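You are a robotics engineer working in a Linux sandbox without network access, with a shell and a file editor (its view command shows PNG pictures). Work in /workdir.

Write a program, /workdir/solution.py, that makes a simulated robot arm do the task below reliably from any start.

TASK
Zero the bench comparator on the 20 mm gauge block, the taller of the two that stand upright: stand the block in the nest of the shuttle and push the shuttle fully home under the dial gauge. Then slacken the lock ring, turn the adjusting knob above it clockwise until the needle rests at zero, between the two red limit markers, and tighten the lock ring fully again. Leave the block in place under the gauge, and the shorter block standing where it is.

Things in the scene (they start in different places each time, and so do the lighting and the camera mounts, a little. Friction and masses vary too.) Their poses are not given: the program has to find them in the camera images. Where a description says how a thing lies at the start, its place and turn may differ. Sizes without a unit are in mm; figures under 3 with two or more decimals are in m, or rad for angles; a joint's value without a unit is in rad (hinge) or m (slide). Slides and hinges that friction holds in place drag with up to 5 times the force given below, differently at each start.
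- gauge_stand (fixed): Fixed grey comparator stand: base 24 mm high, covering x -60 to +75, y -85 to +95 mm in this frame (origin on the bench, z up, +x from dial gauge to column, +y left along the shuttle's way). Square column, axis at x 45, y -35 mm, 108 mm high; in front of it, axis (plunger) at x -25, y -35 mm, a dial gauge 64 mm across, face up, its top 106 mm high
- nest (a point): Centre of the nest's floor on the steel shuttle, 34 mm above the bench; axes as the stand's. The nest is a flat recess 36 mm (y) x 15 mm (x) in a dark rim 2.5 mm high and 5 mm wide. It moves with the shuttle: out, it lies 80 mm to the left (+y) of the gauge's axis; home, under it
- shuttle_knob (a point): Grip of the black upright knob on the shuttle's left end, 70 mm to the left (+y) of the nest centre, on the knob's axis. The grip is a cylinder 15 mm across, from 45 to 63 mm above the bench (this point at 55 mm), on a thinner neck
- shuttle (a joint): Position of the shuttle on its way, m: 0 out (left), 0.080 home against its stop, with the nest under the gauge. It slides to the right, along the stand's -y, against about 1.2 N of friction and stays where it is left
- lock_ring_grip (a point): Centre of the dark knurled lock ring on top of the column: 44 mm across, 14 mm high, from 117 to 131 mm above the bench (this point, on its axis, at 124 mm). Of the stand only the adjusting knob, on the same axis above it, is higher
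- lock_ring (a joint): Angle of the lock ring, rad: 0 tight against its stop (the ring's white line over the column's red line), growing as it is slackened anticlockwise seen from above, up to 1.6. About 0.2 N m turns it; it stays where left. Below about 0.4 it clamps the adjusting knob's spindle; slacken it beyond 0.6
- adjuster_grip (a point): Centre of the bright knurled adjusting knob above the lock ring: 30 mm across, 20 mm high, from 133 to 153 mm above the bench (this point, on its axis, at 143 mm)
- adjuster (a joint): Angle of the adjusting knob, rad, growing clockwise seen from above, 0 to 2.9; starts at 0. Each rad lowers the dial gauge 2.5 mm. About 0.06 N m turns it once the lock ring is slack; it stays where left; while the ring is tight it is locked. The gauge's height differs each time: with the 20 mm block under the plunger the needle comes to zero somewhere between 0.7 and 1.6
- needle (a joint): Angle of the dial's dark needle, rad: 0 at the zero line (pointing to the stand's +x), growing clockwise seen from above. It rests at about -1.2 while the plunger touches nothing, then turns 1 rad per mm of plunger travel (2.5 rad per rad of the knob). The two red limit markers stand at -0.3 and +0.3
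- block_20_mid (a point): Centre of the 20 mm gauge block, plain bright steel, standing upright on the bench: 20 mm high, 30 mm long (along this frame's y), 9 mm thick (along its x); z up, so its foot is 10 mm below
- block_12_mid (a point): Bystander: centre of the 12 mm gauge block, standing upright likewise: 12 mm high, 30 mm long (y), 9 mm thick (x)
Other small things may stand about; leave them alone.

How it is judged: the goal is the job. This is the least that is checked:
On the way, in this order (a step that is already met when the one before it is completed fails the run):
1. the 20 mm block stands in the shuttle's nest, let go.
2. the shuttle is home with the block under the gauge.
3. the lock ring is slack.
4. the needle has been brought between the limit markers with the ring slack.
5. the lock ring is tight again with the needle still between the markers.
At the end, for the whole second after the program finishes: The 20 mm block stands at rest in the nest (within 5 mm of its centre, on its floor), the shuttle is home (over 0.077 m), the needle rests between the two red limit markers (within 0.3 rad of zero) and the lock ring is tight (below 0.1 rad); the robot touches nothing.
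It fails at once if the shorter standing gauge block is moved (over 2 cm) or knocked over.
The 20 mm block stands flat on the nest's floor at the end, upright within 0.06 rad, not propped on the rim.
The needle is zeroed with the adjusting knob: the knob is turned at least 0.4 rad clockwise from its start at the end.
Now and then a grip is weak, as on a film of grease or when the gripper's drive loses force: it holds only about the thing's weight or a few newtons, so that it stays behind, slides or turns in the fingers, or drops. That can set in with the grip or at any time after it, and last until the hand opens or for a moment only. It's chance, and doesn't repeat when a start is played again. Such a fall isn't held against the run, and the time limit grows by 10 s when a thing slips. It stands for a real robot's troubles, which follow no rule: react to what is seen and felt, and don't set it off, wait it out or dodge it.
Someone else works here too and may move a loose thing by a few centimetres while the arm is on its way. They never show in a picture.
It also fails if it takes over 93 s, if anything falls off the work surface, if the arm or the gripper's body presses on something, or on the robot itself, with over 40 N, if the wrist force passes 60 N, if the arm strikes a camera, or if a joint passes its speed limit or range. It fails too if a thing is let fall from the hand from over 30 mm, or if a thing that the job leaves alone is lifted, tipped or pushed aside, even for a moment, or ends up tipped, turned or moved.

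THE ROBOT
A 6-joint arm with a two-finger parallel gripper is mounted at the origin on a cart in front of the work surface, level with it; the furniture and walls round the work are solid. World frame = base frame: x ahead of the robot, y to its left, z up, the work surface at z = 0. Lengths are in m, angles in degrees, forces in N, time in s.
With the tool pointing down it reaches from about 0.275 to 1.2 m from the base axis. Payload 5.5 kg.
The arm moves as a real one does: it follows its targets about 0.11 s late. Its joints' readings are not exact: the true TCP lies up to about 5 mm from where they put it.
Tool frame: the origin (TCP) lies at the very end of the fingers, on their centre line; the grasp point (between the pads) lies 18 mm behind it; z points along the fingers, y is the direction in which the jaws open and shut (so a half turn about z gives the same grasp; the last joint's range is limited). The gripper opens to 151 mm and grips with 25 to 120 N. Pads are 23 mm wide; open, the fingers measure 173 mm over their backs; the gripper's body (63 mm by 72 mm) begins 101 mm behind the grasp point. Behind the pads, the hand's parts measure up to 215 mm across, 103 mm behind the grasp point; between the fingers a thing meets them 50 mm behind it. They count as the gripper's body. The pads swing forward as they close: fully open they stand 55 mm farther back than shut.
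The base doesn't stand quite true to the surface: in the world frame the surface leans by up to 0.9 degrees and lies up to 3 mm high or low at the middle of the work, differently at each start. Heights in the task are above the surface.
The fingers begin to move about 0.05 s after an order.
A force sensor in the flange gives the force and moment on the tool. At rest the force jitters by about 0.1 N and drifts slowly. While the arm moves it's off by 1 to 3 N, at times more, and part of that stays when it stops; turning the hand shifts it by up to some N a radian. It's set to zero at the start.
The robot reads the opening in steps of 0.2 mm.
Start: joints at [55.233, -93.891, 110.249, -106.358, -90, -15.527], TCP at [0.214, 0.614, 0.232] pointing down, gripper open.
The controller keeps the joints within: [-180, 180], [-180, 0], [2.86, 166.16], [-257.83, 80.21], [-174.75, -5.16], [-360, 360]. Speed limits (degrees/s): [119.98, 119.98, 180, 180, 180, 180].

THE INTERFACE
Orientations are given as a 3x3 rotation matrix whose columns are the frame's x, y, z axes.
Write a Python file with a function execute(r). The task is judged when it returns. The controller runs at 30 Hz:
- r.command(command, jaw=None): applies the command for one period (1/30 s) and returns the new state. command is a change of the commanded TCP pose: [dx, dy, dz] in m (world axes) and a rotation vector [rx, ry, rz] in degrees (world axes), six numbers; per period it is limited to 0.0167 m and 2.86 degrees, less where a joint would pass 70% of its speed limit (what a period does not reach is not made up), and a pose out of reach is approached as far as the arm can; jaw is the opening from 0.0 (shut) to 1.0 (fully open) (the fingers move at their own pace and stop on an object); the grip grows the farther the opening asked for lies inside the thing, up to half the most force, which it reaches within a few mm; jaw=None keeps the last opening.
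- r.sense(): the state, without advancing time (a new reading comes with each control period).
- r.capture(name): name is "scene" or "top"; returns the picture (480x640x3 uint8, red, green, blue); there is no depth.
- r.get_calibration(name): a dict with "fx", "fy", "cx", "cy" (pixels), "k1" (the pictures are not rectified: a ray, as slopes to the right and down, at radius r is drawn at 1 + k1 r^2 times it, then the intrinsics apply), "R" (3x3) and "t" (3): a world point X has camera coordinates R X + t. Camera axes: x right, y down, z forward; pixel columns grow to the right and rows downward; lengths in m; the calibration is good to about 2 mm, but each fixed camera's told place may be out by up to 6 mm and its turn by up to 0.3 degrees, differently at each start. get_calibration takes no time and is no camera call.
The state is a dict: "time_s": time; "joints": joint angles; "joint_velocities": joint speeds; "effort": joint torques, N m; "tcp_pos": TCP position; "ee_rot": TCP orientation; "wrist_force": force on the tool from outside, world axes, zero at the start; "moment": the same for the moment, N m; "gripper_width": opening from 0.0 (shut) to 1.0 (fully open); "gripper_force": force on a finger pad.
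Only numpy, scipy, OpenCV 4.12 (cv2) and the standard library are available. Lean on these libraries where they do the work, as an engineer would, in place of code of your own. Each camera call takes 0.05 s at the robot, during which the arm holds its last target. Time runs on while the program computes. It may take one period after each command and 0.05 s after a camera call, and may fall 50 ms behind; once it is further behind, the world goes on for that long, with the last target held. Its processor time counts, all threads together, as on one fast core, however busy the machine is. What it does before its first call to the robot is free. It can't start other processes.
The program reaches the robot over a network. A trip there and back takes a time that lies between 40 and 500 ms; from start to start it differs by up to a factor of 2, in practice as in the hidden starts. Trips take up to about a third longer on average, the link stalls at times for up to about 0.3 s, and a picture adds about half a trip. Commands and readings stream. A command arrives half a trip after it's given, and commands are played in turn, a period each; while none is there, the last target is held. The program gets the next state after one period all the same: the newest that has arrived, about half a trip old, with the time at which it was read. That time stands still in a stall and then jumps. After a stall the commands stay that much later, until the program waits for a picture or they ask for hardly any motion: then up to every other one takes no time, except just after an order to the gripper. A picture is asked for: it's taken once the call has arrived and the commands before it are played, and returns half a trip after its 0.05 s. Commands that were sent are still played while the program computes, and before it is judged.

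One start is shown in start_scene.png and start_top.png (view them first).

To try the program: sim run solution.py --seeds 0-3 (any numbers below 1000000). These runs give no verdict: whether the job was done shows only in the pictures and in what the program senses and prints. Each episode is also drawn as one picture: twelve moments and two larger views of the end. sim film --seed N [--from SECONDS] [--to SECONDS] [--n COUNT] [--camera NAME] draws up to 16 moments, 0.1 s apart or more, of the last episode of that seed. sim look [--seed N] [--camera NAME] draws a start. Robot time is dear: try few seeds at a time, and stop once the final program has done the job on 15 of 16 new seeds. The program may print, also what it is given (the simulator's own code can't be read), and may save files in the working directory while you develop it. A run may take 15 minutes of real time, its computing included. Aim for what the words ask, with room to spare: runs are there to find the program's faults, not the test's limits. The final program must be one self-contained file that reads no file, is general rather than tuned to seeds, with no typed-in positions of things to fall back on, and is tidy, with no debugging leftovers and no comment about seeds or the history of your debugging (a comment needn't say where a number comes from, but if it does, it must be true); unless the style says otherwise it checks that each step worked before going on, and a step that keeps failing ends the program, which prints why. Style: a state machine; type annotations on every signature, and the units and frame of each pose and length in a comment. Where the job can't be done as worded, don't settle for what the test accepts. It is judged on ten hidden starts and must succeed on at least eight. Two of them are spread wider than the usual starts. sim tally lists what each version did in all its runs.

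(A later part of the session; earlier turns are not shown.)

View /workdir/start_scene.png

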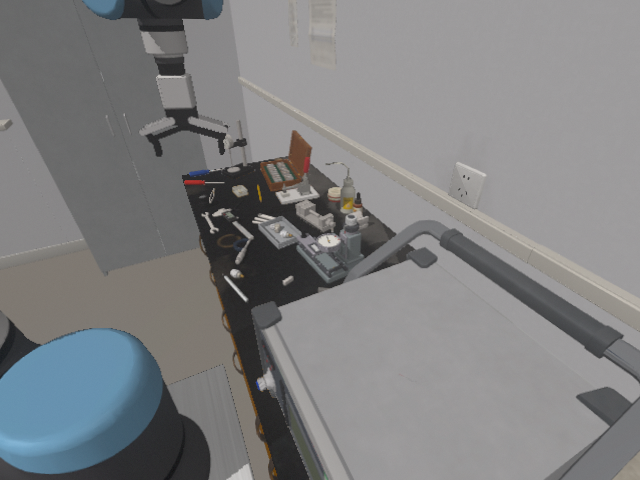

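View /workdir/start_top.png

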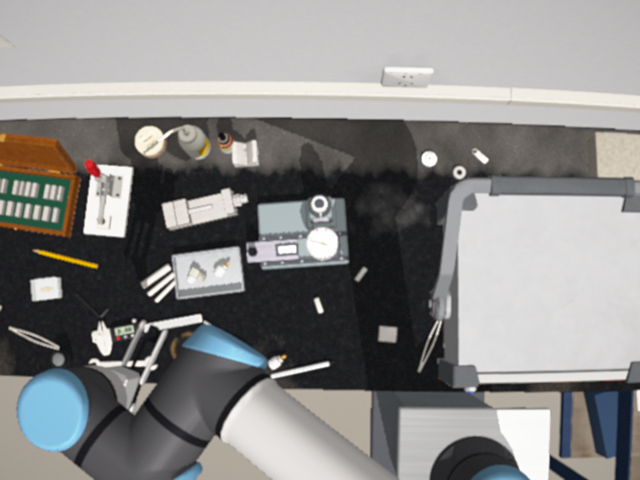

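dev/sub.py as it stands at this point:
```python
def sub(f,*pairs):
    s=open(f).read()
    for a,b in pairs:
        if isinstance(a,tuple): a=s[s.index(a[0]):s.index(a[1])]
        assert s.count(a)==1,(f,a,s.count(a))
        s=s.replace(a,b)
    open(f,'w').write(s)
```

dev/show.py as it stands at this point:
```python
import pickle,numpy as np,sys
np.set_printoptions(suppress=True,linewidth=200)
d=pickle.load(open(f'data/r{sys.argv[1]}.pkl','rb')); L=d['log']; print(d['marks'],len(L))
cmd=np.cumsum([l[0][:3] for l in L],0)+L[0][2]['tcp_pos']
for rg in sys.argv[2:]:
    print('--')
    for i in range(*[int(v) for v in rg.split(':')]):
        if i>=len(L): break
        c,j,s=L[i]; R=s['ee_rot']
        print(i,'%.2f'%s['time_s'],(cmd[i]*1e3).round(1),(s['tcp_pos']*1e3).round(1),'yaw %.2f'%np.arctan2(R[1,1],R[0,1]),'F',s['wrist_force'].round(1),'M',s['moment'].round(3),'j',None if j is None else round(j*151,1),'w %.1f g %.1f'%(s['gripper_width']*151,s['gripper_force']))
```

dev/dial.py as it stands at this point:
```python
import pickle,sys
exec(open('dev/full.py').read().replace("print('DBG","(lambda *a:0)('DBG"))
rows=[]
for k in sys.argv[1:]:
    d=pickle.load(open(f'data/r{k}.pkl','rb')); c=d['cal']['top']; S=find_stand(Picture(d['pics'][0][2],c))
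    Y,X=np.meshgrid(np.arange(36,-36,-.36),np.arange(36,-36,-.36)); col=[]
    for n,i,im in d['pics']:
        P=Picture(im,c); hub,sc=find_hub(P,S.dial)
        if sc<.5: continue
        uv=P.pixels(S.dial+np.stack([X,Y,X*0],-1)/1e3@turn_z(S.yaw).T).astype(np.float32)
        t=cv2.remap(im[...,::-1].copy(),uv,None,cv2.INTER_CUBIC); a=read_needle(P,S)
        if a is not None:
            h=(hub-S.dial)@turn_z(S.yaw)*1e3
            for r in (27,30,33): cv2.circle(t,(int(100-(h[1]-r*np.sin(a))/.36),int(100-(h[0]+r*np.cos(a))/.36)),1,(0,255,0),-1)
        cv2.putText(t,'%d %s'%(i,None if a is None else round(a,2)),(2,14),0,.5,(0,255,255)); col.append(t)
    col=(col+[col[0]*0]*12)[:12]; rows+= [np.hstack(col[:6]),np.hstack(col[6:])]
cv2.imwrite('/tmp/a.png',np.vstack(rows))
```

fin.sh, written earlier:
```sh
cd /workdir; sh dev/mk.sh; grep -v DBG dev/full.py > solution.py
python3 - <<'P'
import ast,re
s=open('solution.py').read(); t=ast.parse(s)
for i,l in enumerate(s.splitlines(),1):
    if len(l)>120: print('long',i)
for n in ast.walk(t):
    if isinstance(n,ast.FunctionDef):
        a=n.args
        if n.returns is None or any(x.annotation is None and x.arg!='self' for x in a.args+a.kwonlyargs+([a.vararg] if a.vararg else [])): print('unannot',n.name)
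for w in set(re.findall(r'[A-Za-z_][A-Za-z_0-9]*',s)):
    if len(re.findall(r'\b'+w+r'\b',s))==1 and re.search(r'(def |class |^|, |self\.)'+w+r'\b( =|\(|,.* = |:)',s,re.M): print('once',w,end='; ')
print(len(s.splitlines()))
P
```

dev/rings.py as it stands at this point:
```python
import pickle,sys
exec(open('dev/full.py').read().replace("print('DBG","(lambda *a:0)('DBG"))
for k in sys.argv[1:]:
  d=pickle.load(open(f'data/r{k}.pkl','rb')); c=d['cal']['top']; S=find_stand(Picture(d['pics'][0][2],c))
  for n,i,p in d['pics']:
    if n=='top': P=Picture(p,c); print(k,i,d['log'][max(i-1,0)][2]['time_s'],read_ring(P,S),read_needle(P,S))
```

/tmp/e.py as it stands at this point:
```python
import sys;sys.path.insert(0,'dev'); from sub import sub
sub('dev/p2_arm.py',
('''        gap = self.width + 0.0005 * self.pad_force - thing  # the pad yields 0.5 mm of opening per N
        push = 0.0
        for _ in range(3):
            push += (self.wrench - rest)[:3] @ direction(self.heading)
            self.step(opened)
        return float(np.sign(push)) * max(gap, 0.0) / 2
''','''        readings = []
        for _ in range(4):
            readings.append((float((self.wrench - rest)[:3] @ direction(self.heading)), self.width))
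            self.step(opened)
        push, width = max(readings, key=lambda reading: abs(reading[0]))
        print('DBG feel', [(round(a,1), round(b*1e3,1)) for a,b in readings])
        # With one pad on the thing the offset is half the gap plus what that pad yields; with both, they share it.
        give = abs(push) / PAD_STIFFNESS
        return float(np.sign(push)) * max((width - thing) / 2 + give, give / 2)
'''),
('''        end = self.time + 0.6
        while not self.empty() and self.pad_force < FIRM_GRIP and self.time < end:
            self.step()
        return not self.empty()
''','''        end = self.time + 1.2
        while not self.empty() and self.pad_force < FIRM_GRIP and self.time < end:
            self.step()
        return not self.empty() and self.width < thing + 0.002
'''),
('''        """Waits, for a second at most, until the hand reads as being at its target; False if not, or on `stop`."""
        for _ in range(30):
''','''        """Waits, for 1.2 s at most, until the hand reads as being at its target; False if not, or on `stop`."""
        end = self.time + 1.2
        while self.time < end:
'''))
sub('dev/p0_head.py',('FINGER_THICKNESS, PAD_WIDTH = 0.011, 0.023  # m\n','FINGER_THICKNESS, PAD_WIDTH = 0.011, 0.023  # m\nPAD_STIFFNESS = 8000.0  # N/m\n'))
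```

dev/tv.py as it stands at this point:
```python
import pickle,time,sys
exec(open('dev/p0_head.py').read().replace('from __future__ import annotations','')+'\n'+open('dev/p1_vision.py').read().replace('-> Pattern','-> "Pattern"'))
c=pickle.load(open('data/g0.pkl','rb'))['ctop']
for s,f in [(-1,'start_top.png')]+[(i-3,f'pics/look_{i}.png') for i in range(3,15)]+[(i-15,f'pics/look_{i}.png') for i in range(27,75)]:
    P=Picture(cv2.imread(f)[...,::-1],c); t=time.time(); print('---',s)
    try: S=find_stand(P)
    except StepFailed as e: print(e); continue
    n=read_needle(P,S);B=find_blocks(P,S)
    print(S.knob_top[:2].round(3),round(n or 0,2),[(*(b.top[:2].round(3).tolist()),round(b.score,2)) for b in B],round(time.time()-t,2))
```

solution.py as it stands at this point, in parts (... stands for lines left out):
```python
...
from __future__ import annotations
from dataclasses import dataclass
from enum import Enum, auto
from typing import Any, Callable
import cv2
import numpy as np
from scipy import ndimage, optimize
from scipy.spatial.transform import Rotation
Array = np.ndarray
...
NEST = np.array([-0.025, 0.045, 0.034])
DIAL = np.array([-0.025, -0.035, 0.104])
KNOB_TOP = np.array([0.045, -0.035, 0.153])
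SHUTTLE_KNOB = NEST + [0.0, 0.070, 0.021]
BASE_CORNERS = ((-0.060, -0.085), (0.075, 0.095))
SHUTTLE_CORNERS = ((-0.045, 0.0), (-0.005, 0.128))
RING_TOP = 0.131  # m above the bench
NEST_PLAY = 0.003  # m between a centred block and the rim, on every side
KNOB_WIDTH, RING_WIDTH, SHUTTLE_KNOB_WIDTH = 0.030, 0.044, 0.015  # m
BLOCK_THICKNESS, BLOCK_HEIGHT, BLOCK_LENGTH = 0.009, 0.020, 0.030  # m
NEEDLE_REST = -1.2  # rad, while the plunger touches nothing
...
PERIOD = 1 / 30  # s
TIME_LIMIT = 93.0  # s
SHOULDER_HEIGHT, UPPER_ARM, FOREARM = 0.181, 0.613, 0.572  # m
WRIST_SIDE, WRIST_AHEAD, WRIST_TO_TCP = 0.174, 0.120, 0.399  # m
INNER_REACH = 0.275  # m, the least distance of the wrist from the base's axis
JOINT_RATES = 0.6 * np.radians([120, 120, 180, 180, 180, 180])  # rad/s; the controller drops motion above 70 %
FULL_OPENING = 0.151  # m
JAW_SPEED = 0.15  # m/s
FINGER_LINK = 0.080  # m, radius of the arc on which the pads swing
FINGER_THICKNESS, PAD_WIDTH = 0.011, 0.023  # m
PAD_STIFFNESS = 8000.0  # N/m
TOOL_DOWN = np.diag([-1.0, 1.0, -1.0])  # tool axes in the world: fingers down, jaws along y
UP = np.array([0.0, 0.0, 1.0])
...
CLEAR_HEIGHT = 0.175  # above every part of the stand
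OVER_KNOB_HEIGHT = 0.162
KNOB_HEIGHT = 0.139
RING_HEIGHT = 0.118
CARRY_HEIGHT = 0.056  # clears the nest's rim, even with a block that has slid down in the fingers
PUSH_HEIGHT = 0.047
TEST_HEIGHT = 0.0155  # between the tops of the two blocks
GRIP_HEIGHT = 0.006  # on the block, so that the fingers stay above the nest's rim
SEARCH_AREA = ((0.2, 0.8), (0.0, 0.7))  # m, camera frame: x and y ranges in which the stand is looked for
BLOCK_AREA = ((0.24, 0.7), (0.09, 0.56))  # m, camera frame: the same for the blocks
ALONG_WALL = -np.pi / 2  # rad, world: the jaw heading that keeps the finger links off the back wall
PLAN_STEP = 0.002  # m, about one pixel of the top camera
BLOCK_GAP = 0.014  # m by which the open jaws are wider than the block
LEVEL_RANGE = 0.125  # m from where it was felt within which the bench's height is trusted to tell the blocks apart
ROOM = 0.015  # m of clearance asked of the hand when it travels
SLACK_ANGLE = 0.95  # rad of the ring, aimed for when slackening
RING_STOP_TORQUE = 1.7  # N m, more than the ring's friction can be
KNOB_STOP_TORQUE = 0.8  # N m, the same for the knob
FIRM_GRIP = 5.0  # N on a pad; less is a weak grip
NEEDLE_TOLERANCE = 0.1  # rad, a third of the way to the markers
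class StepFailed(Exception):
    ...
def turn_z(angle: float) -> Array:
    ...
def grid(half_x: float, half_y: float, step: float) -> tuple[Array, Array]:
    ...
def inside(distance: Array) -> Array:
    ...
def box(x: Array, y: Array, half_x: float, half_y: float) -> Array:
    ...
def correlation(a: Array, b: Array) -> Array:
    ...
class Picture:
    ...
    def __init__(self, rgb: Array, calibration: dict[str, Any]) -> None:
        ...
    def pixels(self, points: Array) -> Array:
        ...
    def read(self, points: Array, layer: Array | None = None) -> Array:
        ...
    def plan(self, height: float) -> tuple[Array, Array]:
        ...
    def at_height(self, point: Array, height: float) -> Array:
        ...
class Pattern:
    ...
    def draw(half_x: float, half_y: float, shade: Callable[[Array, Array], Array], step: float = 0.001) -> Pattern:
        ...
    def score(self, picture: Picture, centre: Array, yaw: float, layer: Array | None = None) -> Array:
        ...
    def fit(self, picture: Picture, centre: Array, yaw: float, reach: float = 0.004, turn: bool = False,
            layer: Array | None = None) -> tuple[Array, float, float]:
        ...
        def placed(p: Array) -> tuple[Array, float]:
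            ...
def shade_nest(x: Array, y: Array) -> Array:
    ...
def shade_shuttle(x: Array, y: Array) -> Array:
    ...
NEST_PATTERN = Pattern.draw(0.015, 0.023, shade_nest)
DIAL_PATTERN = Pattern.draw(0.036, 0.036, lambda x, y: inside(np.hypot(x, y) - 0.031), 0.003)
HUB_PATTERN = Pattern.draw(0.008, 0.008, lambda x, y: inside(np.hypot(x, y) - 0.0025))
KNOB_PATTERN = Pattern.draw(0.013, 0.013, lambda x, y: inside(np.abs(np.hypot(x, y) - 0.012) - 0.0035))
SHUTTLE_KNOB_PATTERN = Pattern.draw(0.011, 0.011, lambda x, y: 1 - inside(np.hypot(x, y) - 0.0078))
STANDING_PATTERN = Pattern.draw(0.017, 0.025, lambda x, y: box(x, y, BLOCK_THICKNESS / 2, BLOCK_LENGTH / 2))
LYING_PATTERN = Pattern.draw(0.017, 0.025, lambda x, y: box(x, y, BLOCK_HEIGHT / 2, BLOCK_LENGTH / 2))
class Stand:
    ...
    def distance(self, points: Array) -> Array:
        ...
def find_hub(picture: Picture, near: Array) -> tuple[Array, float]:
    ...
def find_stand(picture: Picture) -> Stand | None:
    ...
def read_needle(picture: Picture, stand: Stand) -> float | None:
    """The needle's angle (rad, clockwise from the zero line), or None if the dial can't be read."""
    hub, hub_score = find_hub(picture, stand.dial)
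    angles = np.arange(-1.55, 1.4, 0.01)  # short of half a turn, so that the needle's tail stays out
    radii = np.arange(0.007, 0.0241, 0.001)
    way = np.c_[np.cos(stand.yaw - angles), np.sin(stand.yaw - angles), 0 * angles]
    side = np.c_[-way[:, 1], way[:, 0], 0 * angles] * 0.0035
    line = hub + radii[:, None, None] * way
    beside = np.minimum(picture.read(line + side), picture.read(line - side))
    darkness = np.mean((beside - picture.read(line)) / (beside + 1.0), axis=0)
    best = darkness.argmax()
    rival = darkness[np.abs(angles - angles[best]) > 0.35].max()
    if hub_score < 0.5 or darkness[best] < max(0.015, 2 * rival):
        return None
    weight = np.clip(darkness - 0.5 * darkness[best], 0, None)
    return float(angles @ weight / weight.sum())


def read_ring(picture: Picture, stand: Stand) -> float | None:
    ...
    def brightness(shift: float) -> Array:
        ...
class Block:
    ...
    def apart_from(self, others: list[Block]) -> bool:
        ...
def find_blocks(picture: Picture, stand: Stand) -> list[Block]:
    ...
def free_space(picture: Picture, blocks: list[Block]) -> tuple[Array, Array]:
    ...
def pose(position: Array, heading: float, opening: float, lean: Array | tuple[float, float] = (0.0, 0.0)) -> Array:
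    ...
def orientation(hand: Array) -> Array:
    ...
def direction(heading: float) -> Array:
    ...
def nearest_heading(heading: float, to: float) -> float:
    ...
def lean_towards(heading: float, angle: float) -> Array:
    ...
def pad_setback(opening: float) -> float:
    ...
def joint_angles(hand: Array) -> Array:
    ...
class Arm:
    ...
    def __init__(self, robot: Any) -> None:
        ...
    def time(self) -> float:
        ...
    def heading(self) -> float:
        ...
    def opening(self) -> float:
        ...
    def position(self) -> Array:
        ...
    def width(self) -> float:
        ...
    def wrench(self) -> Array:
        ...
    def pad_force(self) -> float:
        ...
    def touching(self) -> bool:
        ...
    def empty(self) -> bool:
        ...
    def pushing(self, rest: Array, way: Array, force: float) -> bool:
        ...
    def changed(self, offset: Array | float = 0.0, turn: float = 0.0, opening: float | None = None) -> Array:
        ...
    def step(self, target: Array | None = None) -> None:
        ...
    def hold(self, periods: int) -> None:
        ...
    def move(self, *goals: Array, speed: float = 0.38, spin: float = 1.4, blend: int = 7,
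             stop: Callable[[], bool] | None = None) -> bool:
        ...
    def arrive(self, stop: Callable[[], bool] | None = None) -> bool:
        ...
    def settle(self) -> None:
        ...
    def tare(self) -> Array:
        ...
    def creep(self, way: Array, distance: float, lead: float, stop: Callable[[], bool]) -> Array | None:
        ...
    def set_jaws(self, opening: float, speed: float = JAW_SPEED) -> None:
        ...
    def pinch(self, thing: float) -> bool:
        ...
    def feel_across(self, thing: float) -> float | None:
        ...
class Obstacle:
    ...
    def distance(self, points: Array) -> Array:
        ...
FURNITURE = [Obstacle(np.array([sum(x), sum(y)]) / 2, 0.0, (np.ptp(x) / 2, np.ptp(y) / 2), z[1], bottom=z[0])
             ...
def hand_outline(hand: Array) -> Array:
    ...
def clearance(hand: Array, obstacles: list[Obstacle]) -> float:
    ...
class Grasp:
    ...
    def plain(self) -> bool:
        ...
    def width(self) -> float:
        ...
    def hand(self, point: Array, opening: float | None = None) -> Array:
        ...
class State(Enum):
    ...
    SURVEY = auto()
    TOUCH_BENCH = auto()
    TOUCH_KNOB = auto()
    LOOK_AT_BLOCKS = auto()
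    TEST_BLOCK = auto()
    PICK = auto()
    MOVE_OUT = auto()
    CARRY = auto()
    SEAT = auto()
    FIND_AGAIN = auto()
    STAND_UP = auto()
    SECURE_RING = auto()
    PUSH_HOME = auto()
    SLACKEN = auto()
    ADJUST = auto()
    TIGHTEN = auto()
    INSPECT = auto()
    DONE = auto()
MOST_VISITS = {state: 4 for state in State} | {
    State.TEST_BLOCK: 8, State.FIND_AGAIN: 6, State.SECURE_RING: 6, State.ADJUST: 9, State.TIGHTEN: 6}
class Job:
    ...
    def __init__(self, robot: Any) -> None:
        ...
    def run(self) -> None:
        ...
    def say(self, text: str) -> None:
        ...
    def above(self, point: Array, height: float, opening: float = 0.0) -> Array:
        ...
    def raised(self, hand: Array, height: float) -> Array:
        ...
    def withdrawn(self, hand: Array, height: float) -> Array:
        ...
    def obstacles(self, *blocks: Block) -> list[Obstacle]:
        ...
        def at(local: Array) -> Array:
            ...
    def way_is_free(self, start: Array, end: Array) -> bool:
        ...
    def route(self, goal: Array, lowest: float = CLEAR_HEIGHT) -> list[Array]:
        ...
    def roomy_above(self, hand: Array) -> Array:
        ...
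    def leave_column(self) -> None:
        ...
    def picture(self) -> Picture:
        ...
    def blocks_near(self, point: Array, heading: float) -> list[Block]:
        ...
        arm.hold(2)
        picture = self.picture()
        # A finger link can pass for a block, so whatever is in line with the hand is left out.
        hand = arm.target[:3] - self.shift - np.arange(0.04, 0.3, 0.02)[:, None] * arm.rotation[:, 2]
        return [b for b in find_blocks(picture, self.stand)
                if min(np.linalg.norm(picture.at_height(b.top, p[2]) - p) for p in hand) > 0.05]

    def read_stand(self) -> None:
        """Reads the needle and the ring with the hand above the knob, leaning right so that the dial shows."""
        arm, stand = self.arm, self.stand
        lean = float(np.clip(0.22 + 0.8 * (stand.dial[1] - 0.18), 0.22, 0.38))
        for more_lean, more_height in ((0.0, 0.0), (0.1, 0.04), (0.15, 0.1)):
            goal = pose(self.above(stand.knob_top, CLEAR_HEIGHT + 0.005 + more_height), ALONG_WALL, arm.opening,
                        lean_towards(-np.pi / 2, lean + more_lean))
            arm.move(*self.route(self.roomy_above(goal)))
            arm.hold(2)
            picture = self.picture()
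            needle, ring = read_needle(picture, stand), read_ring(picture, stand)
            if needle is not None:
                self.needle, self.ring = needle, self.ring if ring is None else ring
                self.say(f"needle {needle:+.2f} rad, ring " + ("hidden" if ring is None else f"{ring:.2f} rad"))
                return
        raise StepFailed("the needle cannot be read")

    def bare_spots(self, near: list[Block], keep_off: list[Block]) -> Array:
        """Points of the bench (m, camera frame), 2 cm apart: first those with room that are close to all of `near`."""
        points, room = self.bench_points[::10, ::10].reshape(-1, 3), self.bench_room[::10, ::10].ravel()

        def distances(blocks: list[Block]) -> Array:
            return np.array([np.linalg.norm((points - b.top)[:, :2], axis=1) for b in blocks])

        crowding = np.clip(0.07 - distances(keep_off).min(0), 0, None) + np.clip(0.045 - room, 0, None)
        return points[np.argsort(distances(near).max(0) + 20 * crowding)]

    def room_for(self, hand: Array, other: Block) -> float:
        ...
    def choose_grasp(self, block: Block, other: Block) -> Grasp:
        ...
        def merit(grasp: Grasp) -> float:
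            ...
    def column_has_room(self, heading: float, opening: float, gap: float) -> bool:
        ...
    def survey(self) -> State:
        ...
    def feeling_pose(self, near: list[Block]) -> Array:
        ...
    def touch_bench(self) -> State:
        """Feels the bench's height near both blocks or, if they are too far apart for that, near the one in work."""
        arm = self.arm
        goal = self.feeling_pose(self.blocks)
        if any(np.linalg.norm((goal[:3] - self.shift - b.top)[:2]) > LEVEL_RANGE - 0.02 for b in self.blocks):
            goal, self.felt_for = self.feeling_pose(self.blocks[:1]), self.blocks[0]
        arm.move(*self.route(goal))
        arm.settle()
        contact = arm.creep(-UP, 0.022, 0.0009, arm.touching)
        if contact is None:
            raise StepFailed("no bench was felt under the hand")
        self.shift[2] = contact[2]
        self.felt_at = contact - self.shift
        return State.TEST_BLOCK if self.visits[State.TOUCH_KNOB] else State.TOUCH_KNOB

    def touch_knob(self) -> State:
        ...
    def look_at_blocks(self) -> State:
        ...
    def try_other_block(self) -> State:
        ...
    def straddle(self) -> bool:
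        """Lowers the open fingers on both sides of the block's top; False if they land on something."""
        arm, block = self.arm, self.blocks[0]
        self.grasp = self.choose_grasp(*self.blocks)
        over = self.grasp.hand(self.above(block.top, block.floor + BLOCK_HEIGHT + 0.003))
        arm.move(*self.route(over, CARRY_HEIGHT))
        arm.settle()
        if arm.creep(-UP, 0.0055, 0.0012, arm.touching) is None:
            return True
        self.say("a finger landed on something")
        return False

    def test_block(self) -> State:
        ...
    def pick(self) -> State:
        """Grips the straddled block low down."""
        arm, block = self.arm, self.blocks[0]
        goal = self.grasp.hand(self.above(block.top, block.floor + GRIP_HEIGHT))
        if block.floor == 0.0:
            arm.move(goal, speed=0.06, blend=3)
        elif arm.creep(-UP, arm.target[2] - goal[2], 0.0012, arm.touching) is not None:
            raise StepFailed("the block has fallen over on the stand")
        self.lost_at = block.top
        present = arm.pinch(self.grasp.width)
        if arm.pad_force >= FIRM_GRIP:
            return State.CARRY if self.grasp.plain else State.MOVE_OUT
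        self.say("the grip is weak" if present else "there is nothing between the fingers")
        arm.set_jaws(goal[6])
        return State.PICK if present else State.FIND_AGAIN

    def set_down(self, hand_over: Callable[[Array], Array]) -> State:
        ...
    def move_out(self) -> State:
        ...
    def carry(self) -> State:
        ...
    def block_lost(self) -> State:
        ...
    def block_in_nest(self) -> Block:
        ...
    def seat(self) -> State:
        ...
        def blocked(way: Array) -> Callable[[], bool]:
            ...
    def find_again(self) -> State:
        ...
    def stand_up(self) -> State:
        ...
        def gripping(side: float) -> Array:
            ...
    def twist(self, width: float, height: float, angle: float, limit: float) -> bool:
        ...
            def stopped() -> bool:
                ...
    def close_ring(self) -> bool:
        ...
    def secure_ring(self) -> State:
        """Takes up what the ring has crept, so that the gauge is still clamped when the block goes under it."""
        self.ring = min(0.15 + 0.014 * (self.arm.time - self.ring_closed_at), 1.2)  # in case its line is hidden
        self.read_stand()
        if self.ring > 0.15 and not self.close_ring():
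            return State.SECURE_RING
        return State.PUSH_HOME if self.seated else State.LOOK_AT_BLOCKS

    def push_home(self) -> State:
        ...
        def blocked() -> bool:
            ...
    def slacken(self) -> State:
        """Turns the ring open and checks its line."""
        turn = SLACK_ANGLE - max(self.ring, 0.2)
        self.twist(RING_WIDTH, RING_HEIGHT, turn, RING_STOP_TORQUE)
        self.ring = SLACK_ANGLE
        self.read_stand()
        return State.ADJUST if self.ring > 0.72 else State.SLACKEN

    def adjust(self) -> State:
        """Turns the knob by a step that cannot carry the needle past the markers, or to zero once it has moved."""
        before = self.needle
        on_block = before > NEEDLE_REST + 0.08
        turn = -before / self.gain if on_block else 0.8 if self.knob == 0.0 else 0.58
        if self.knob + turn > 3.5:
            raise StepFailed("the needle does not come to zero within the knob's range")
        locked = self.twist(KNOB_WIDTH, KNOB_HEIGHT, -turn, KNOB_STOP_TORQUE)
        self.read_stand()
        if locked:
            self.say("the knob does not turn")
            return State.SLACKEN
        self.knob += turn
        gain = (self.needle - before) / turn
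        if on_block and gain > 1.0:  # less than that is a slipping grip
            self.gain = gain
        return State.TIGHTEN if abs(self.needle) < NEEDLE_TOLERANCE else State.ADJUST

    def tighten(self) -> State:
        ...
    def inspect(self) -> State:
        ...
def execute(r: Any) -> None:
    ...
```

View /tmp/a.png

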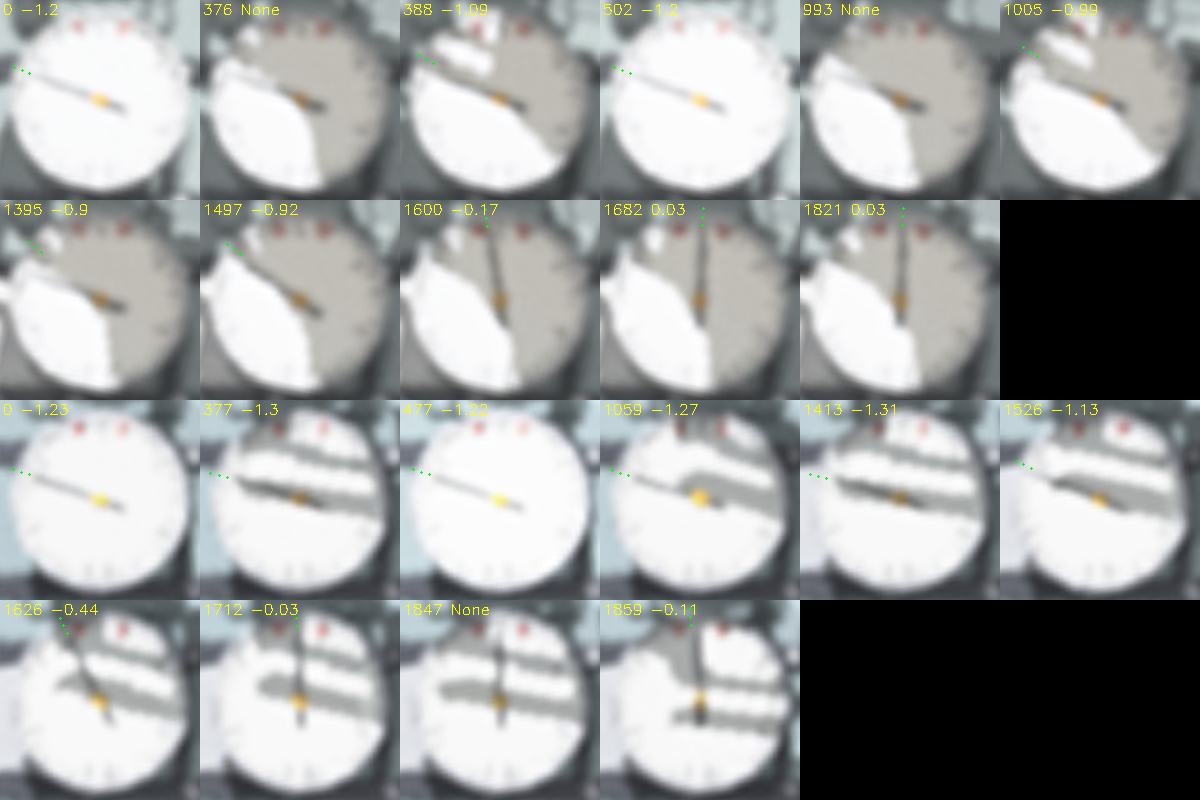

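```bash
cd /workdir; cat > dev/tneedle.py <<'EOF'
import pickle,sys,os
exec(open('dev/full.py').read().replace("print('DBG","(lambda *a:0)('DBG"))
def new(picture,stand,near=.003,far=.0055,flat=.08):
    hub, hub_score = find_hub(picture, stand.dial)
    angles = np.arange(-1.55, 1.4, 0.01)
    radii = np.arange(0.007, 0.0241, 0.001)
    way = np.c_[np.cos(stand.yaw - angles), np.sin(stand.yaw - angles), 0 * angles]
    side = np.cross(UP, way)
    line = hub + radii[:, None, None] * way
    beside = np.array([picture.read(line + o * side) for o in (-far,-near,near,far)])
    even = np.clip(2-np.ptp(beside,axis=0)/(beside.max(0)+1)/flat*2,0,1)
    dark=np.mean(even*(1-picture.read(line)/(beside.min(0)+1)),axis=0)
    best=dark.argmax(); rival=dark[np.abs(angles - angles[best]) > 0.35].max()
    w=np.clip(dark-.5*dark[best],0,None)
    return hub_score,dark[best],rival,float(angles@w/(w.sum()+1e-9)),even[:,best].mean()
if __name__=='__main__':
  for k in range(len(os.listdir('data'))):
    try: d=pickle.load(open(f'data/r{k}.pkl','rb')); c=d['cal']['top']; S=find_stand(Picture([p for n,i,p in d['pics'] if n=='top'][0],c))
    except Exception: continue
    if S is None: continue
    out=[]
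    for n,i,im in d['pics']:
        if n!='top': continue
        P=Picture(im,c); h,b,r,a,e=new(P,S,flat=.12); o=read_needle(P,S)
        if h>.5 and (o is None or abs(o-a)>.03 or b<.07): out.append('[%d old %s new %.2f b%.3f r%.3f e%.2f]'%(i,None if o is None else round(o,2),a,b,r,e))
    print(k,len(d['pics']),*out)
EOF
python3 dev/tneedle.py
```

```text
1 6 [185 old -1.21 new -1.21 b0.063 r0.004 e1.00] [208 old -1.21 new -1.21 b0.062 r0.004 e1.00] [340 old -1.21 new -1.21 b0.062 r0.004 e1.00] [541 old -1.21 new -1.21 b0.062 r0.004 e1.00]
2 12 [1151 old -1.2 new -1.20 b0.032 r0.001 e0.19]
3 9
4 9
5 4 [0 old -1.23 new -1.23 b0.033 r0.005 e1.00] [452 old -1.23 new -1.23 b0.032 r0.005 e1.00] [622 old -1.23 new -1.23 b0.026 r0.004 e1.00] [1222 old -1.23 new -1.23 b0.028 r0.004 e1.00]
6 4
7 4
8 8 [0 old -1.23 new -1.23 b0.033 r0.005 e1.00] [418 old -1.23 new -1.23 b0.032 r0.005 e1.00] [845 old -1.23 new -1.23 b0.028 r0.004 e1.00] [1194 old -1.23 new -1.23 b0.028 r0.004 e1.00] [1302 old -1.18 new -1.19 b0.030 r0.004 e1.00] [1399 old -0.52 new -0.52 b0.029 r0.004 e1.00] [1485 old -0.02 new -0.02 b0.028 r0.004 e1.00] [1619 old -0.02 new -0.02 b0.032 r0.004 e1.00]
9 7
10 8
11 8
12 10 [1775 old -1.2 new -1.20 b0.030 r0.011 e0.28] [1881 old -1.22 new -1.23 b0.067 r0.012 e0.83] [1977 old -0.61 new -0.63 b0.023 r0.011 e0.19] [2065 old 0.04 new 0.03 b0.064 r0.010 e0.50] [2198 old 0.04 new 0.03 b0.057 r0.010 e0.46]
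13 4
14 3
15 12 [338 old -1.3 new 0.30 b0.007 r0.003 e1.00] [350 old -1.22 new -1.21 b0.055 r0.003 e0.30] [827 old -1.31 new 0.30 b0.007 r0.002 e1.00] [839 old -1.22 new -1.21 b0.057 r0.003 e0.30] [1199 old -1.3 new 0.30 b0.006 r0.003 e1.00] [1211 old -1.22 new -1.21 b0.053 r0.003 e0.28] [1320 old -1.05 new -1.00 b0.019 r0.001 e0.23] [1332 old -1.02 new -1.01 b0.049 r0.002 e0.26]
16 9
17 9 [1409 old 0.02 new 0.03 b0.069 r0.004 e1.00]
18 11 [2000 old 0.03 new 0.03 b0.065 r0.005 e1.00] [2137 old 0.03 new 0.03 b0.068 r0.005 e1.00]
19 11
20 11
21 3
22 11 [0 old -1.21 new -1.21 b0.059 r0.004 e1.00] [478 old -1.21 new -1.21 b0.054 r0.004 e1.00] [620 old -1.21 new -1.21 b0.059 r0.004 e1.00] [829 old 1.22 new 0.00 b0.000 r0.000 e0.00]
23 10
24 13
25 8
26 8
27 11 [376 old None new 1.02 b0.008 r0.004 e0.98] [388 old -1.09 new 0.95 b0.005 r0.004 e0.96] [993 old None new 1.02 b0.007 r0.001 e0.96] [1005 old -0.99 new 1.03 b0.006 r0.003 e0.96] [1395 old -0.9 new 1.03 b0.006 r0.002 e0.96] [1497 old -0.92 new 1.03 b0.017 r0.006 e1.00]
28 10 [377 old -1.3 new -1.28 b0.020 r0.002 e0.13] [1413 old -1.31 new -1.29 b0.015 r0.000 e0.11] [1526 old -1.13 new -1.17 b0.042 r0.000 e0.34] [1626 old -0.44 new -0.55 b0.010 r0.007 e0.07] [1712 old -0.03 new 0.00 b0.023 r0.009 e0.13] [1847 old None new 0.02 b0.043 r0.012 e0.22] [1859 old -0.11 new 0.62 b0.004 r0.004 e0.02]
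```

```bash
cd /workdir; cat > /tmp/e.py <<'EOF'
import sys;sys.path.insert(0,'dev'); from sub import sub
s=open('dev/p1_vision.py').read()
a=s.index('    side = np.c_[-way[:, 1]'); b=s.index('    weight = np.clip(darkness - 0.5')
s=s[:a]+'''    line = hub + radii[:, None, None] * way
    beside = np.array([picture.read(line + aside * np.cross(UP, way)) for aside in (-0.0055, -0.003, 0.003, 0.0055)])
    # The hand's shadow can pass for the needle, so only stretches with evenly lit surroundings count.
    even = np.clip(2 - np.ptp(beside, axis=0) / (0.06 * beside.max(0) + 0.1), 0, 1)
    darkness = np.mean(even * (1 - picture.read(line) / (beside.min(0) + 1.0)), axis=0)
    best = darkness.argmax()
    rival = darkness[np.abs(angles - angles[best]) > 0.35].max()
    print('DBG needle', round(hub_score,2), darkness[best].round(3), rival.round(3), angles[best].round(2), even[:,best].mean().round(2))
    if hub_score < 0.5 or even[:, best].mean() < 0.18 or darkness[best] < max(0.015, 3.5 * rival):
        return None
'''+s[b:]
open('dev/p1_vision.py','w').write(s)
s=open('dev/p3_job.py').read()
a=s.index('    def read_stand(self)'); b=s.index('    def bare_spots')
s=s[:a]+'''    def stand_picture(self, more_lean: float = 0.0, more_height: float = 0.0) -> Picture:
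        """Pictures the stand with the hand above the knob, leaning right (and more so, in rad, or higher, in m)."""
        arm, stand = self.arm, self.stand
        lean = float(np.clip(0.22 + 0.8 * (stand.dial[1] - 0.18), 0.22, 0.38)) + more_lean
        goal = pose(self.above(stand.knob_top, CLEAR_HEIGHT + 0.005 + more_height), ALONG_WALL, arm.opening,
                    lean_towards(-np.pi / 2, lean))
        arm.move(*self.route(self.roomy_above(goal)))
        arm.hold(2)
        return self.picture()

    def see_ring(self, picture: Picture) -> None:
        """Takes the ring's angle from a picture, unless its line is hidden."""
        ring = read_ring(picture, self.stand)
        self.ring = self.ring if ring is None else ring
        self.say("the ring's line is hidden" if ring is None else f"ring {ring:.2f} rad")

    def see_needle_and_ring(self) -> None:
        """Reads the needle, moving the hand and its shadow until it shows clearly, and then the ring."""
        for view in ((0.0, 0.0), (0.1, 0.04), (0.0, 0.09), (0.15, 0.13), (0.05, 0.17)):
            picture = self.stand_picture(*view)
            needle = read_needle(picture, self.stand)
            if needle is not None:
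                self.needle = needle
                self.say(f"needle {needle:+.2f} rad")
                return self.see_ring(picture)
        raise StepFailed("the needle cannot be read")

'''+s[b:]
open('dev/p3_job.py','w').write(s)
sub('dev/p3_job.py',
('''hidden
        self.read_stand()''','''hidden
        self.see_ring(self.stand_picture())'''),
('''        self.ring = SLACK_ANGLE
        self.read_stand()''','''        self.ring = SLACK_ANGLE
        self.see_ring(self.stand_picture())'''),
('''KNOB_STOP_TORQUE)
        self.read_stand()''','''KNOB_STOP_TORQUE)
        self.see_needle_and_ring()'''),
('''again."""
        self.read_stand()''','''again."""
        self.see_needle_and_ring()'''),
("                return self.see_ring(picture)\n","                self.see_ring(picture)\n                return\n"))
EOF
python3 /tmp/e.py; sh dev/fin.sh; grep -n read_stand solution.py; python3 - <<'EOF'
import pickle,numpy as np,os
exec(open('solution.py').read())
c=pickle.load(open('data/r27.pkl','rb'))['cal']
for n in c: print(n,-np.array(c[n]['R']).T@c[n]['t'])
for k in range(1,29):
    d=pickle.load(open(f'data/r{k}.pkl','rb')); c=d['cal']['top']; P=[Picture(p,c) for n,i,p in d['pics'] if n=='top']; S=find_stand(P[0])
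    print(k,[None if a is None else round(a,2) for a in (read_needle(p,S) for p in P)])
EOF
sim tally | cut -c1-200 | tail -40
```

```text
once touch_bench; once survey; once look_at_blocks; once move_out; once adjust; once stand_up; once find_again; once test_block; once secure_ring; once seat; once inspect; once touch_knob; once push_home; once pick; once execute; once tighten; once slacken; 1260
top [0.33493996 0.27121341 1.43374978]
scene [ 0.17323141 -0.31558485  0.60008298]
1 [-1.21, -1.21, -1.21, -1.21, -1.21]
2 [-1.22, -1.22, -1.22, -1.22, -1.2, -1.21, -1.18, -0.64, -0.28, -0.13, -0.06, -0.05]
3 [-1.22, -1.22, -1.22, -1.22, -1.22, -1.22, -1.22, -1.22, -1.22]
4 [-1.22, -1.23, -1.22, -1.22, -1.22, -1.22, -1.22, -1.22, -1.22]
5 [-1.23, -1.23, -1.23, -1.23]
6 [-1.22, -1.23, None, -1.23]
7 [-1.23, -1.22, -1.22, -1.22]
8 [-1.23, -1.23, -1.23, -1.23, -1.19, -0.52, -0.02, -0.02]
9 [-1.22, -1.23, -1.23, -1.23, -0.82, -0.06, -0.06]
10 [-1.23, -1.22, -1.22, -1.22, -0.98, -0.13, 0.01, 0.01]
11 [-1.22, -1.22, None, -1.24, -1.24, -0.82, -0.05, -0.04]
12 [-1.23, -1.23, -1.23, -1.23, -1.23, None, -1.23, None, 0.03, 0.03]
13 [-1.22, -1.22, -1.22, -1.22]
14 [-1.21, -1.21, -1.21]
15 [-1.21, None, -1.21, -1.21, None, -1.21, None, -1.21, -1.0, -1.01, -0.08, -0.08]
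16 [-1.23, -1.23, -1.23, -1.23, -1.23, -1.24, -0.77, -0.04, -0.03]
17 [-1.21, -1.21, -1.21, -1.2, -1.21, -1.03, -0.14, 0.03, 0.06]
18 [-1.22, -1.22, -1.22, -1.22, -1.22, -1.22, -1.22, -1.09, -0.14, 0.03, 0.03]
19 [-1.21, -1.21, -1.21, None, None, -1.21, -1.21, -1.22, -0.74, -0.01, -0.01]
20 [-1.22, -1.22, -1.23, -1.22, -1.23, -1.23, -1.22, -1.23, -0.93, -0.04, -0.04]
21 [-1.21, -1.21, -1.21]
22 [-1.21, -1.22, -1.21, -1.21, None, None, -1.22, -1.22, -1.19, -0.49, -0.02]
23 [-1.21, -1.21, -1.21, -1.21, -1.21, -1.21, -1.01, -1.01, -0.07, -0.06]
24 [-1.21, -1.22, -1.21, -1.22, -1.24, -1.22, -1.22, -1.17, -1.17, -0.44, -0.02, -0.02, -0.01]
25 [-1.21, -1.21, -1.21, -1.21, -1.21, -0.84, -0.04, -0.03]
26 [-1.21, -1.21, -1.21, -1.21, -1.21, -1.02, -0.1, -0.1]
27 [-1.2, None, None, -1.2, None, None, None, None, -0.17, 0.03, 0.03]
28 [-1.23, None, -1.22, -1.28, None, -1.17, None, None, 0.02, None]
versions 1-2: 2 runs
version 3, dev/x.py: 1 runs, on seeds 1; peak wrist force 24 N, highest fall 0 mm, largest shift of a thing to be left alone 0 mm
version 4, dev/y.py: 2 runs, on seeds 1-2; peak wrist force 0 N, highest fall 0 mm, largest shift of a thing to be left alone 1 mm
version 5, dev/x.py: 3 runs, on seeds 2-4; peak wrist force 63 N, highest fall 0 mm, largest shift of a thing to be left alone 2 mm
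version 6, dev/x.py: 3 runs, on seeds 2-4; peak wrist force 32 N, highest fall 0 mm, largest shift of a thing to be left alone 0 mm
version 7, dev/y.py: 2 runs, on seeds 5-6; peak wrist force 32 N, highest fall 10 mm, largest shift of a thing to be left alone 0 mm
version 8, dev/x.py: 4 runs, on seeds 29,49,60,130; peak wrist force 71 N, highest fall 0 mm, largest shift of a thing to be left alone 0 mm
version 9, dev/x.py: 4 runs, on seeds 26,29,49,90; peak wrist force 35 N, highest fall 0 mm, largest shift of a thing to be left alone 0 mm
version 10, dev/y0.py: 1 runs, on seeds 7; peak wrist force 31 N, highest fall 5 mm, largest shift of a thing to be left alone 1 mm
version 11, dev/y1.py: 1 runs, on seeds 10; peak wrist force 31 N, highest fall 36 mm, largest shift of a thing to be left alone 0 mm
version 12, dev/y0.py: 2 runs, on seeds 7-8; peak wrist force 61 N, highest fall 8 mm, largest shift of a thing to be left alone 3 mm
version 13, dev/x.py: 4 runs, on seeds 7,200,303,306; peak wrist force 42 N, highest fall 0 mm, largest shift of a thing to be left alone 0 mm
version 14, solution.py: 8 runs, on seeds 301-308; peak wrist force 38 N, highest fall 5 mm, largest shift of a thing to be left alone 0 mm
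The program as it stands hasn't run.
```

```bash
cd /workdir; python3 - <<'EOF'
import pickle,numpy as np
np.set_printoptions(suppress=True,precision=1)
for k in (25,26,27,28):
    d=pickle.load(open(f'data/r{k}.pkl','rb')); F=np.array([l[2]['wrist_force'] for l in d['log']]); n=np.linalg.norm(F,axis=1)
    ms=d['marks']+[('e',len(n))]
    print(k,[(m,i+int(n[i:j].argmax()),F[i+n[i:j].argmax()]) for (m,i),(_,j) in zip(ms,ms[1:]) if j>i and n[i:j].max()>20])
EOF
```

```text
25 [('TOUCH_KNOB', 140, array([-13.5,  -5.7,  28.2])), ('SLACKEN', 1047, array([-12.6,  -1.6,  18.9])), ('ADJUST', 1153, array([-8.2, -2.3, 19.2])), ('TIGHTEN', 1485, array([-10.7,  -3.6,  16.9]))]
26 [('TOUCH_KNOB', 150, array([-14.7,  -5.6,  29.9])), ('SECURE_RING', 413, array([-13.3,  -1.6,  23.1])), ('SECURE_RING', 965, array([-13.1,  -1.9,  22.9])), ('SLACKEN', 1198, array([-11.1,  -0.3,  20.6])), ('ADJUST', 1333, array([-9.3, -3.3, 18. ])), ('ADJUST', 1437, array([-9.6, -3.6, 18. ])), ('TIGHTEN', 1548, array([-10.1,  -2.2,  22.9])), ('TIGHTEN', 1670, array([-13. ,  -1.4,  22.5]))]
27 [('TOUCH_KNOB', 143, array([-12.3,  -6.3,  27.5])), ('SLACKEN', 1307, array([-7.7, -5.4, 19.3])), ('TIGHTEN', 1738, array([-12.8,  -1.2,  18.8]))]
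28 [('TOUCH_BENCH', 152, array([-10.7,  -6.2,  16.9])), ('TOUCH_KNOB', 156, array([-22.2, -12.6,  41. ])), ('SECURE_RING', 422, array([-18.1,  -5.8,  20.1])), ('TEST_BLOCK', 724, array([-19. ,  -5.5,  32.6])), ('SECURE_RING', 1104, array([-17.9,  -5.8,  24. ])), ('SLACKEN', 1348, array([-21.8,  -3.4,  19.1])), ('ADJUST', 1462, array([-14.5,  -4.5,  14.3])), ('ADJUST', 1569, array([-13.8,  -3.8,  19.9])), ('ADJUST', 1666, array([-14.9,  -3.5,  19.7])), ('TIGHTEN', 1764, array([-15.5,  -6. ,  23.9])), ('TIGHTEN', 1904, array([-19. ,  -5.4,  23.7]))]
```

```bash
cd /workdir; python3 dev/show.py 28 144:164:1 718:730:1 | cut -c1-170
```

```text
[('SURVEY', 0), ('TOUCH_BENCH', 0), ('TOUCH_KNOB', 153), ('SECURE_RING', 349), ('LOOK_AT_BLOCKS', 455), ('TEST_BLOCK', 477), ('TEST_BLOCK', 569), ('TOUCH_BENCH', 569), ('
--
144 5.41 [300.  320.   -0.2] [300.  320.    0.4] yaw -0.97 F [-3.5 -2.1  0.4] M [-0.031  0.059 -0.013] j None w 0.0 g 0.0
145 5.44 [300.  320.   -0.4] [300.  320.    0.3] yaw -0.97 F [-3.4 -2.2  0.4] M [-0.041  0.055 -0.025] j None w -0.0 g 0.0
146 5.47 [300.  320.   -0.5] [300.  320.    0.2] yaw -0.97 F [-3.6 -2.1  0.4] M [-0.042  0.055 -0.008] j None w 0.0 g 0.0
147 5.52 [300.  320.   -0.7] [300.  320.    0.1] yaw -0.97 F [-3.8 -2.2  0.6] M [-0.04   0.039 -0.01 ] j None w 0.0 g 0.0
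148 5.55 [300.  320.   -0.8] [300. 320.   0.] yaw -0.97 F [-3.7 -2.   0.5] M [-0.045  0.048 -0.015] j None w -0.0 g 0.0
149 5.58 [300.  320.   -0.9] [300.  320.   -0.1] yaw -0.97 F [-3.9 -2.2  0.6] M [-0.043  0.072 -0.014] j None w -0.0 g 0.0
150 5.61 [300. 320.  -1.] [300.  320.   -0.1] yaw -0.97 F [-3.7 -1.8  0.9] M [-0.056  0.076 -0.014] j None w 0.0 g 0.1
151 5.64 [300. 320.  -1.] [300.  320.   -0.2] yaw -0.97 F [-6.4 -3.8  7.7] M [-0.86   1.081 -0.031] j None w 0.0 g 3.5
152 5.67 [300.  320.   -0.2] [300.1 320.   -0.2] yaw -0.97 F [-10.7  -6.2  16.9] M [-1.763  2.828 -0.012] j None w 0.0 g 8.2
153 5.72 [300.  320.    1.6] [300.1 320.   -0.3] yaw -0.97 F [-15.6  -8.7  27.3] M [-2.809  4.819 -0.009] j None w 0.0 g 13.3
154 5.75 [300.  320.    5.2] [300.1 320.   -0.3] yaw -0.97 F [-18.3 -10.2  33.1] M [-3.414  5.93  -0.011] j None w 0.0 g 16.1
155 5.78 [300.  320.   10.7] [300.1 320.   -0.3] yaw -0.97 F [-20.4 -11.6  37.4] M [-3.892  6.796  0.003] j None w 0.0 g 18.3
156 5.82 [300.  320.   17.9] [300.2 320.   -0.3] yaw -0.97 F [-22.2 -12.6  41. ] M [-4.282  7.506  0.003] j None w 0.0 g 20.1
157 5.84 [300. 320.  27.] [300.2 320.   -0.3] yaw -0.97 F [-19.4 -11.   34.2] M [-3.651  6.479 -0.004] j None w 0.0 g 16.6
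158 5.88 [300.  320.   37.8] [300. 320.  -0.] yaw -0.97 F [-3.5 -2.4 -0.6] M [-0.069  0.02  -0.009] j None w 0.0 g 0.0
159 5.92 [300.  320.   50.5] [299.9 319.9   0.9] yaw -0.97 F [-3.6 -2.5 -1.5] M [-0.021  0.036 -0.015] j None w 0.0 g 0.0
160 5.95 [300.  320.   63.1] [299.7 319.8   3.1] yaw -0.97 F [-3.4 -2.7 -3. ] M [-0.025  0.041 -0.015] j None w 0.0 g 0.0
161 5.97 [300.  320.   75.8] [299.5 319.8   5.7] yaw -0.97 F [-4.  -2.3 -2.8] M [-0.06   0.056 -0.004] j None w 0.0 g 0.0
162 6.01 [300.  320.   88.5] [299.4 319.7  10.6] yaw -0.97 F [-3.8 -2.5 -2.3] M [-0.047  0.049 -0.01 ] j None w 0.0 g 0.0
163 6.04 [300.  320.  101.1] [299.3 319.7  17.2] yaw -0.97 F [-3.7 -1.7 -2.1] M [-0.039  0.054 -0.012] j None w 0.0 g 0.0
--
718 25.23 [456.7 198.3  -1.1] [456.7 198.3  -0.3] yaw -0.97 F [-3.4 -2.3  0.7] M [-0.065  0.062 -0.016] j None w 0.0 g 0.0
719 25.26 [456.7 198.3  -1.2] [456.8 198.2  -0.4] yaw -0.97 F [-5.8 -3.2  6.8] M [-0.518  1.002 -0.013] j None w 0.0 g 2.9
720 25.30 [456.7 198.3  -0.4] [456.8 198.2  -0.4] yaw -0.97 F [-9.6 -4.  14. ] M [-0.717  2.573 -0.018] j None w 0.0 g 6.7
721 25.32 [456.7 198.3   1.5] [456.8 198.2  -0.4] yaw -0.97 F [-11.9  -4.3  18.3] M [-0.875  3.413 -0.016] j None w 0.0 g 8.7
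722 25.36 [456.7 198.3   5.1] [456.9 198.2  -0.4] yaw -0.97 F [-14.3  -4.8  23.5] M [-1.063  4.491 -0.013] j None w 0.0 g 11.2
723 25.39 [456.7 198.3  10.5] [456.9 198.2  -0.5] yaw -0.97 F [-17.3  -5.3  28.7] M [-1.278  5.612 -0.002] j None w 0.0 g 14.0
724 25.43 [456.7 198.3  17.7] [456.9 198.2  -0.5] yaw -0.97 F [-19.   -5.5  32.6] M [-1.389  6.437 -0.005] j None w 0.0 g 15.8
725 25.46 [455.9 198.7  25.7] [456.8 198.2  -0.4] yaw -0.97 F [-12.   -3.5  16. ] M [-0.604  3.559 -0.025] j 0.3 w 0.0 g 7.8
726 25.48 [453.7 200.   33.7] [456.7 198.2  -0.2] yaw -0.97 F [-3.5 -2.1 -1.1] M [-0.04   0.026 -0.007] j 1.1 w 0.0 g 0.0
727 25.52 [450.2 202.2  41.7] [456.6 198.2   0.8] yaw -0.97 F [-3.9 -2.2 -1.9] M [-0.034  0.034 -0.009] j 2.5 w 0.0 g 0.0
728 25.56 [445.2 205.1  47.9] [456.3 198.2   3.7] yaw -0.97 F [-3.3 -1.8 -2.6] M [-0.036  0.053 -0.013] j 4.3 w 0.0 g 0.0
729 25.60 [438.9 208.9  52.3] [456.  198.2   9. ] yaw -0.97 F [-2.7 -2.8 -2.8] M [-0.094  0.013 -0.015] j 6.7 w 0.0 g 0.0
```

```bash
cd /workdir; sed -i 's/arm.creep(-UP, 0.022, 0.0009, arm.touching)/arm.creep(-UP, 0.022, 0.00065, arm.touching)/; s/0.0012, arm.touching)/0.0009, arm.touching)/' dev/p3_job.py; sh dev/fin.sh >/dev/null; grep -n "arm.touching" solution.py; sim run dev/x.py --seeds 306,303 2>&1 | cut -c1-220 | grep -E "seed|peaks|needle|saved|ring|DONE|Stop|TOUCH"; python3 dev/dial.py 29 30
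```

View /tmp/a.png

```text
898:        contact = arm.creep(-UP, 0.022, 0.00065, arm.touching)
958:        if arm.creep(-UP, 0.0055, 0.0009, arm.touching) is None:
983:        elif arm.creep(-UP, arm.target[2] - goal[2], 0.0009, arm.touching) is not None:
1133:        contact = arm.creep(-UP, 0.008, 0.0009, arm.touching)
seed 306: ran (84.12 s, 0.61 s of it while the program computed)
  peaks (forces smoothed over 0.04 s; joint_speed as a share of its limit): {'wrist_N': 20.62, 'joint_speed': 0.53}; upsets: ['block_20 was moved 31 mm at 1.5 s']
      0.0 s  TOUCH_BENCH
      6.1 s  TOUCH_KNOB
    DBG ring 0.19 -0.02 0.27
     14.0 s  the ring's line is hidden
    DBG ring 0.37 0.07 0.32
     36.0 s  ring 0.32 rad
    DBG ring 0.42 0.02 0.91
     49.3 s  ring 0.92 rad
    DBG needle 0.96 0.017 0.009 1.03 1.0
    DBG needle 0.92 0.018 0.003 1.04 1.0
     54.0 s  needle +1.03 rad
    DBG ring 0.13 0.12 1.02
     54.0 s  the ring's line is hidden
    DBG needle 0.94 0.018 0.005 1.02 1.0
     57.9 s  needle +1.02 rad
    DBG ring 0.41 -0.01 1.04
     57.9 s  ring 1.03 rad
    DBG needle 0.94 0.014 0.0 1.02 1.0
    DBG needle 0.89 0.014 0.002 1.04 1.0
    DBG needle 0.99 0.08 0.012 -0.86 0.45
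     62.5 s  needle -0.86 rad
    DBG ring 0.37 0.02 1.11
     62.5 s  ring 1.11 rad
    DBG ring 0.4 0.02 1.0
     66.7 s  ring 0.99 rad
    DBG needle 0.96 0.018 0.006 1.03 1.0
    DBG needle 0.93 0.018 0.01 1.04 1.0
    DBG needle 0.99 0.104 0.015 -0.79 0.64
     71.8 s  needle -0.79 rad
    DBG ring 0.36 0.03 1.06
     71.8 s  ring 1.06 rad
    DBG needle 0.95 0.084 0.013 -0.14 0.45
     75.4 s  needle -0.14 rad
    DBG ring 0.45 0.02 1.11
     75.4 s  ring 1.11 rad
    DBG needle 0.96 0.124 0.011 0.01 0.78
     78.5 s  needle +0.01 rad
    DBG ring 0.37 0.02 1.15
     78.5 s  ring 1.15 rad
     82.6 s  DONE
    saved 29
seed 303: ran (74.96 s, 0.57 s of it while the program computed)
  peaks (forces smoothed over 0.04 s; joint_speed as a share of its limit): {'wrist_N': 25.82, 'joint_speed': 0.54}
      0.0 s  TOUCH_BENCH
      6.8 s  TOUCH_KNOB
    DBG ring 0.44 -0.03 0.29
     14.1 s  ring 0.29 rad
     21.5 s  TOUCH_BENCH
    DBG ring 0.41 0.08 0.4
     39.3 s  ring 0.40 rad
    DBG ring 0.45 0.03 0.95
     51.7 s  ring 0.93 rad
    DBG needle 0.99 0.041 0.0 -1.18 0.35
     55.6 s  needle -1.17 rad
    DBG ring 0.42 0.02 1.0
     55.6 s  ring 0.98 rad
    DBG needle 0.99 0.012 0.009 -0.47 0.07
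    DBG needle 0.99 0.001 0.0 -1.51 1.0
    DBG needle 1.0 0.032 0.002 -0.46 0.18
    DBG needle 1.0 0.039 0.002 -0.47 0.21
     61.0 s  needle -0.46 rad
    DBG ring 0.4 0.01 1.07
     61.0 s  ring 1.07 rad
    DBG needle 0.99 0.025 0.01 0.0 0.14
    DBG needle 0.98 0.002 0.0 -1.55 1.0
    DBG needle 0.99 0.004 0.0 0.35 0.12
    DBG needle 1.0 0.069 0.003 -0.03 0.5
     66.1 s  needle -0.03 rad
    DBG ring 0.41 -0.03 1.13
     66.1 s  ring 1.12 rad
    DBG needle 0.99 0.045 0.012 0.03 0.23
     71.0 s  needle +0.03 rad
    DBG ring 0.49 -0.0 0.03
     71.0 s  ring 0.03 rad
     73.5 s  DONE
    saved 30
seed 303 drawn, picture: /workdir/pics/film_39_303.png
seed 306 drawn, picture: /workdir/pics/film_39_306.png
```

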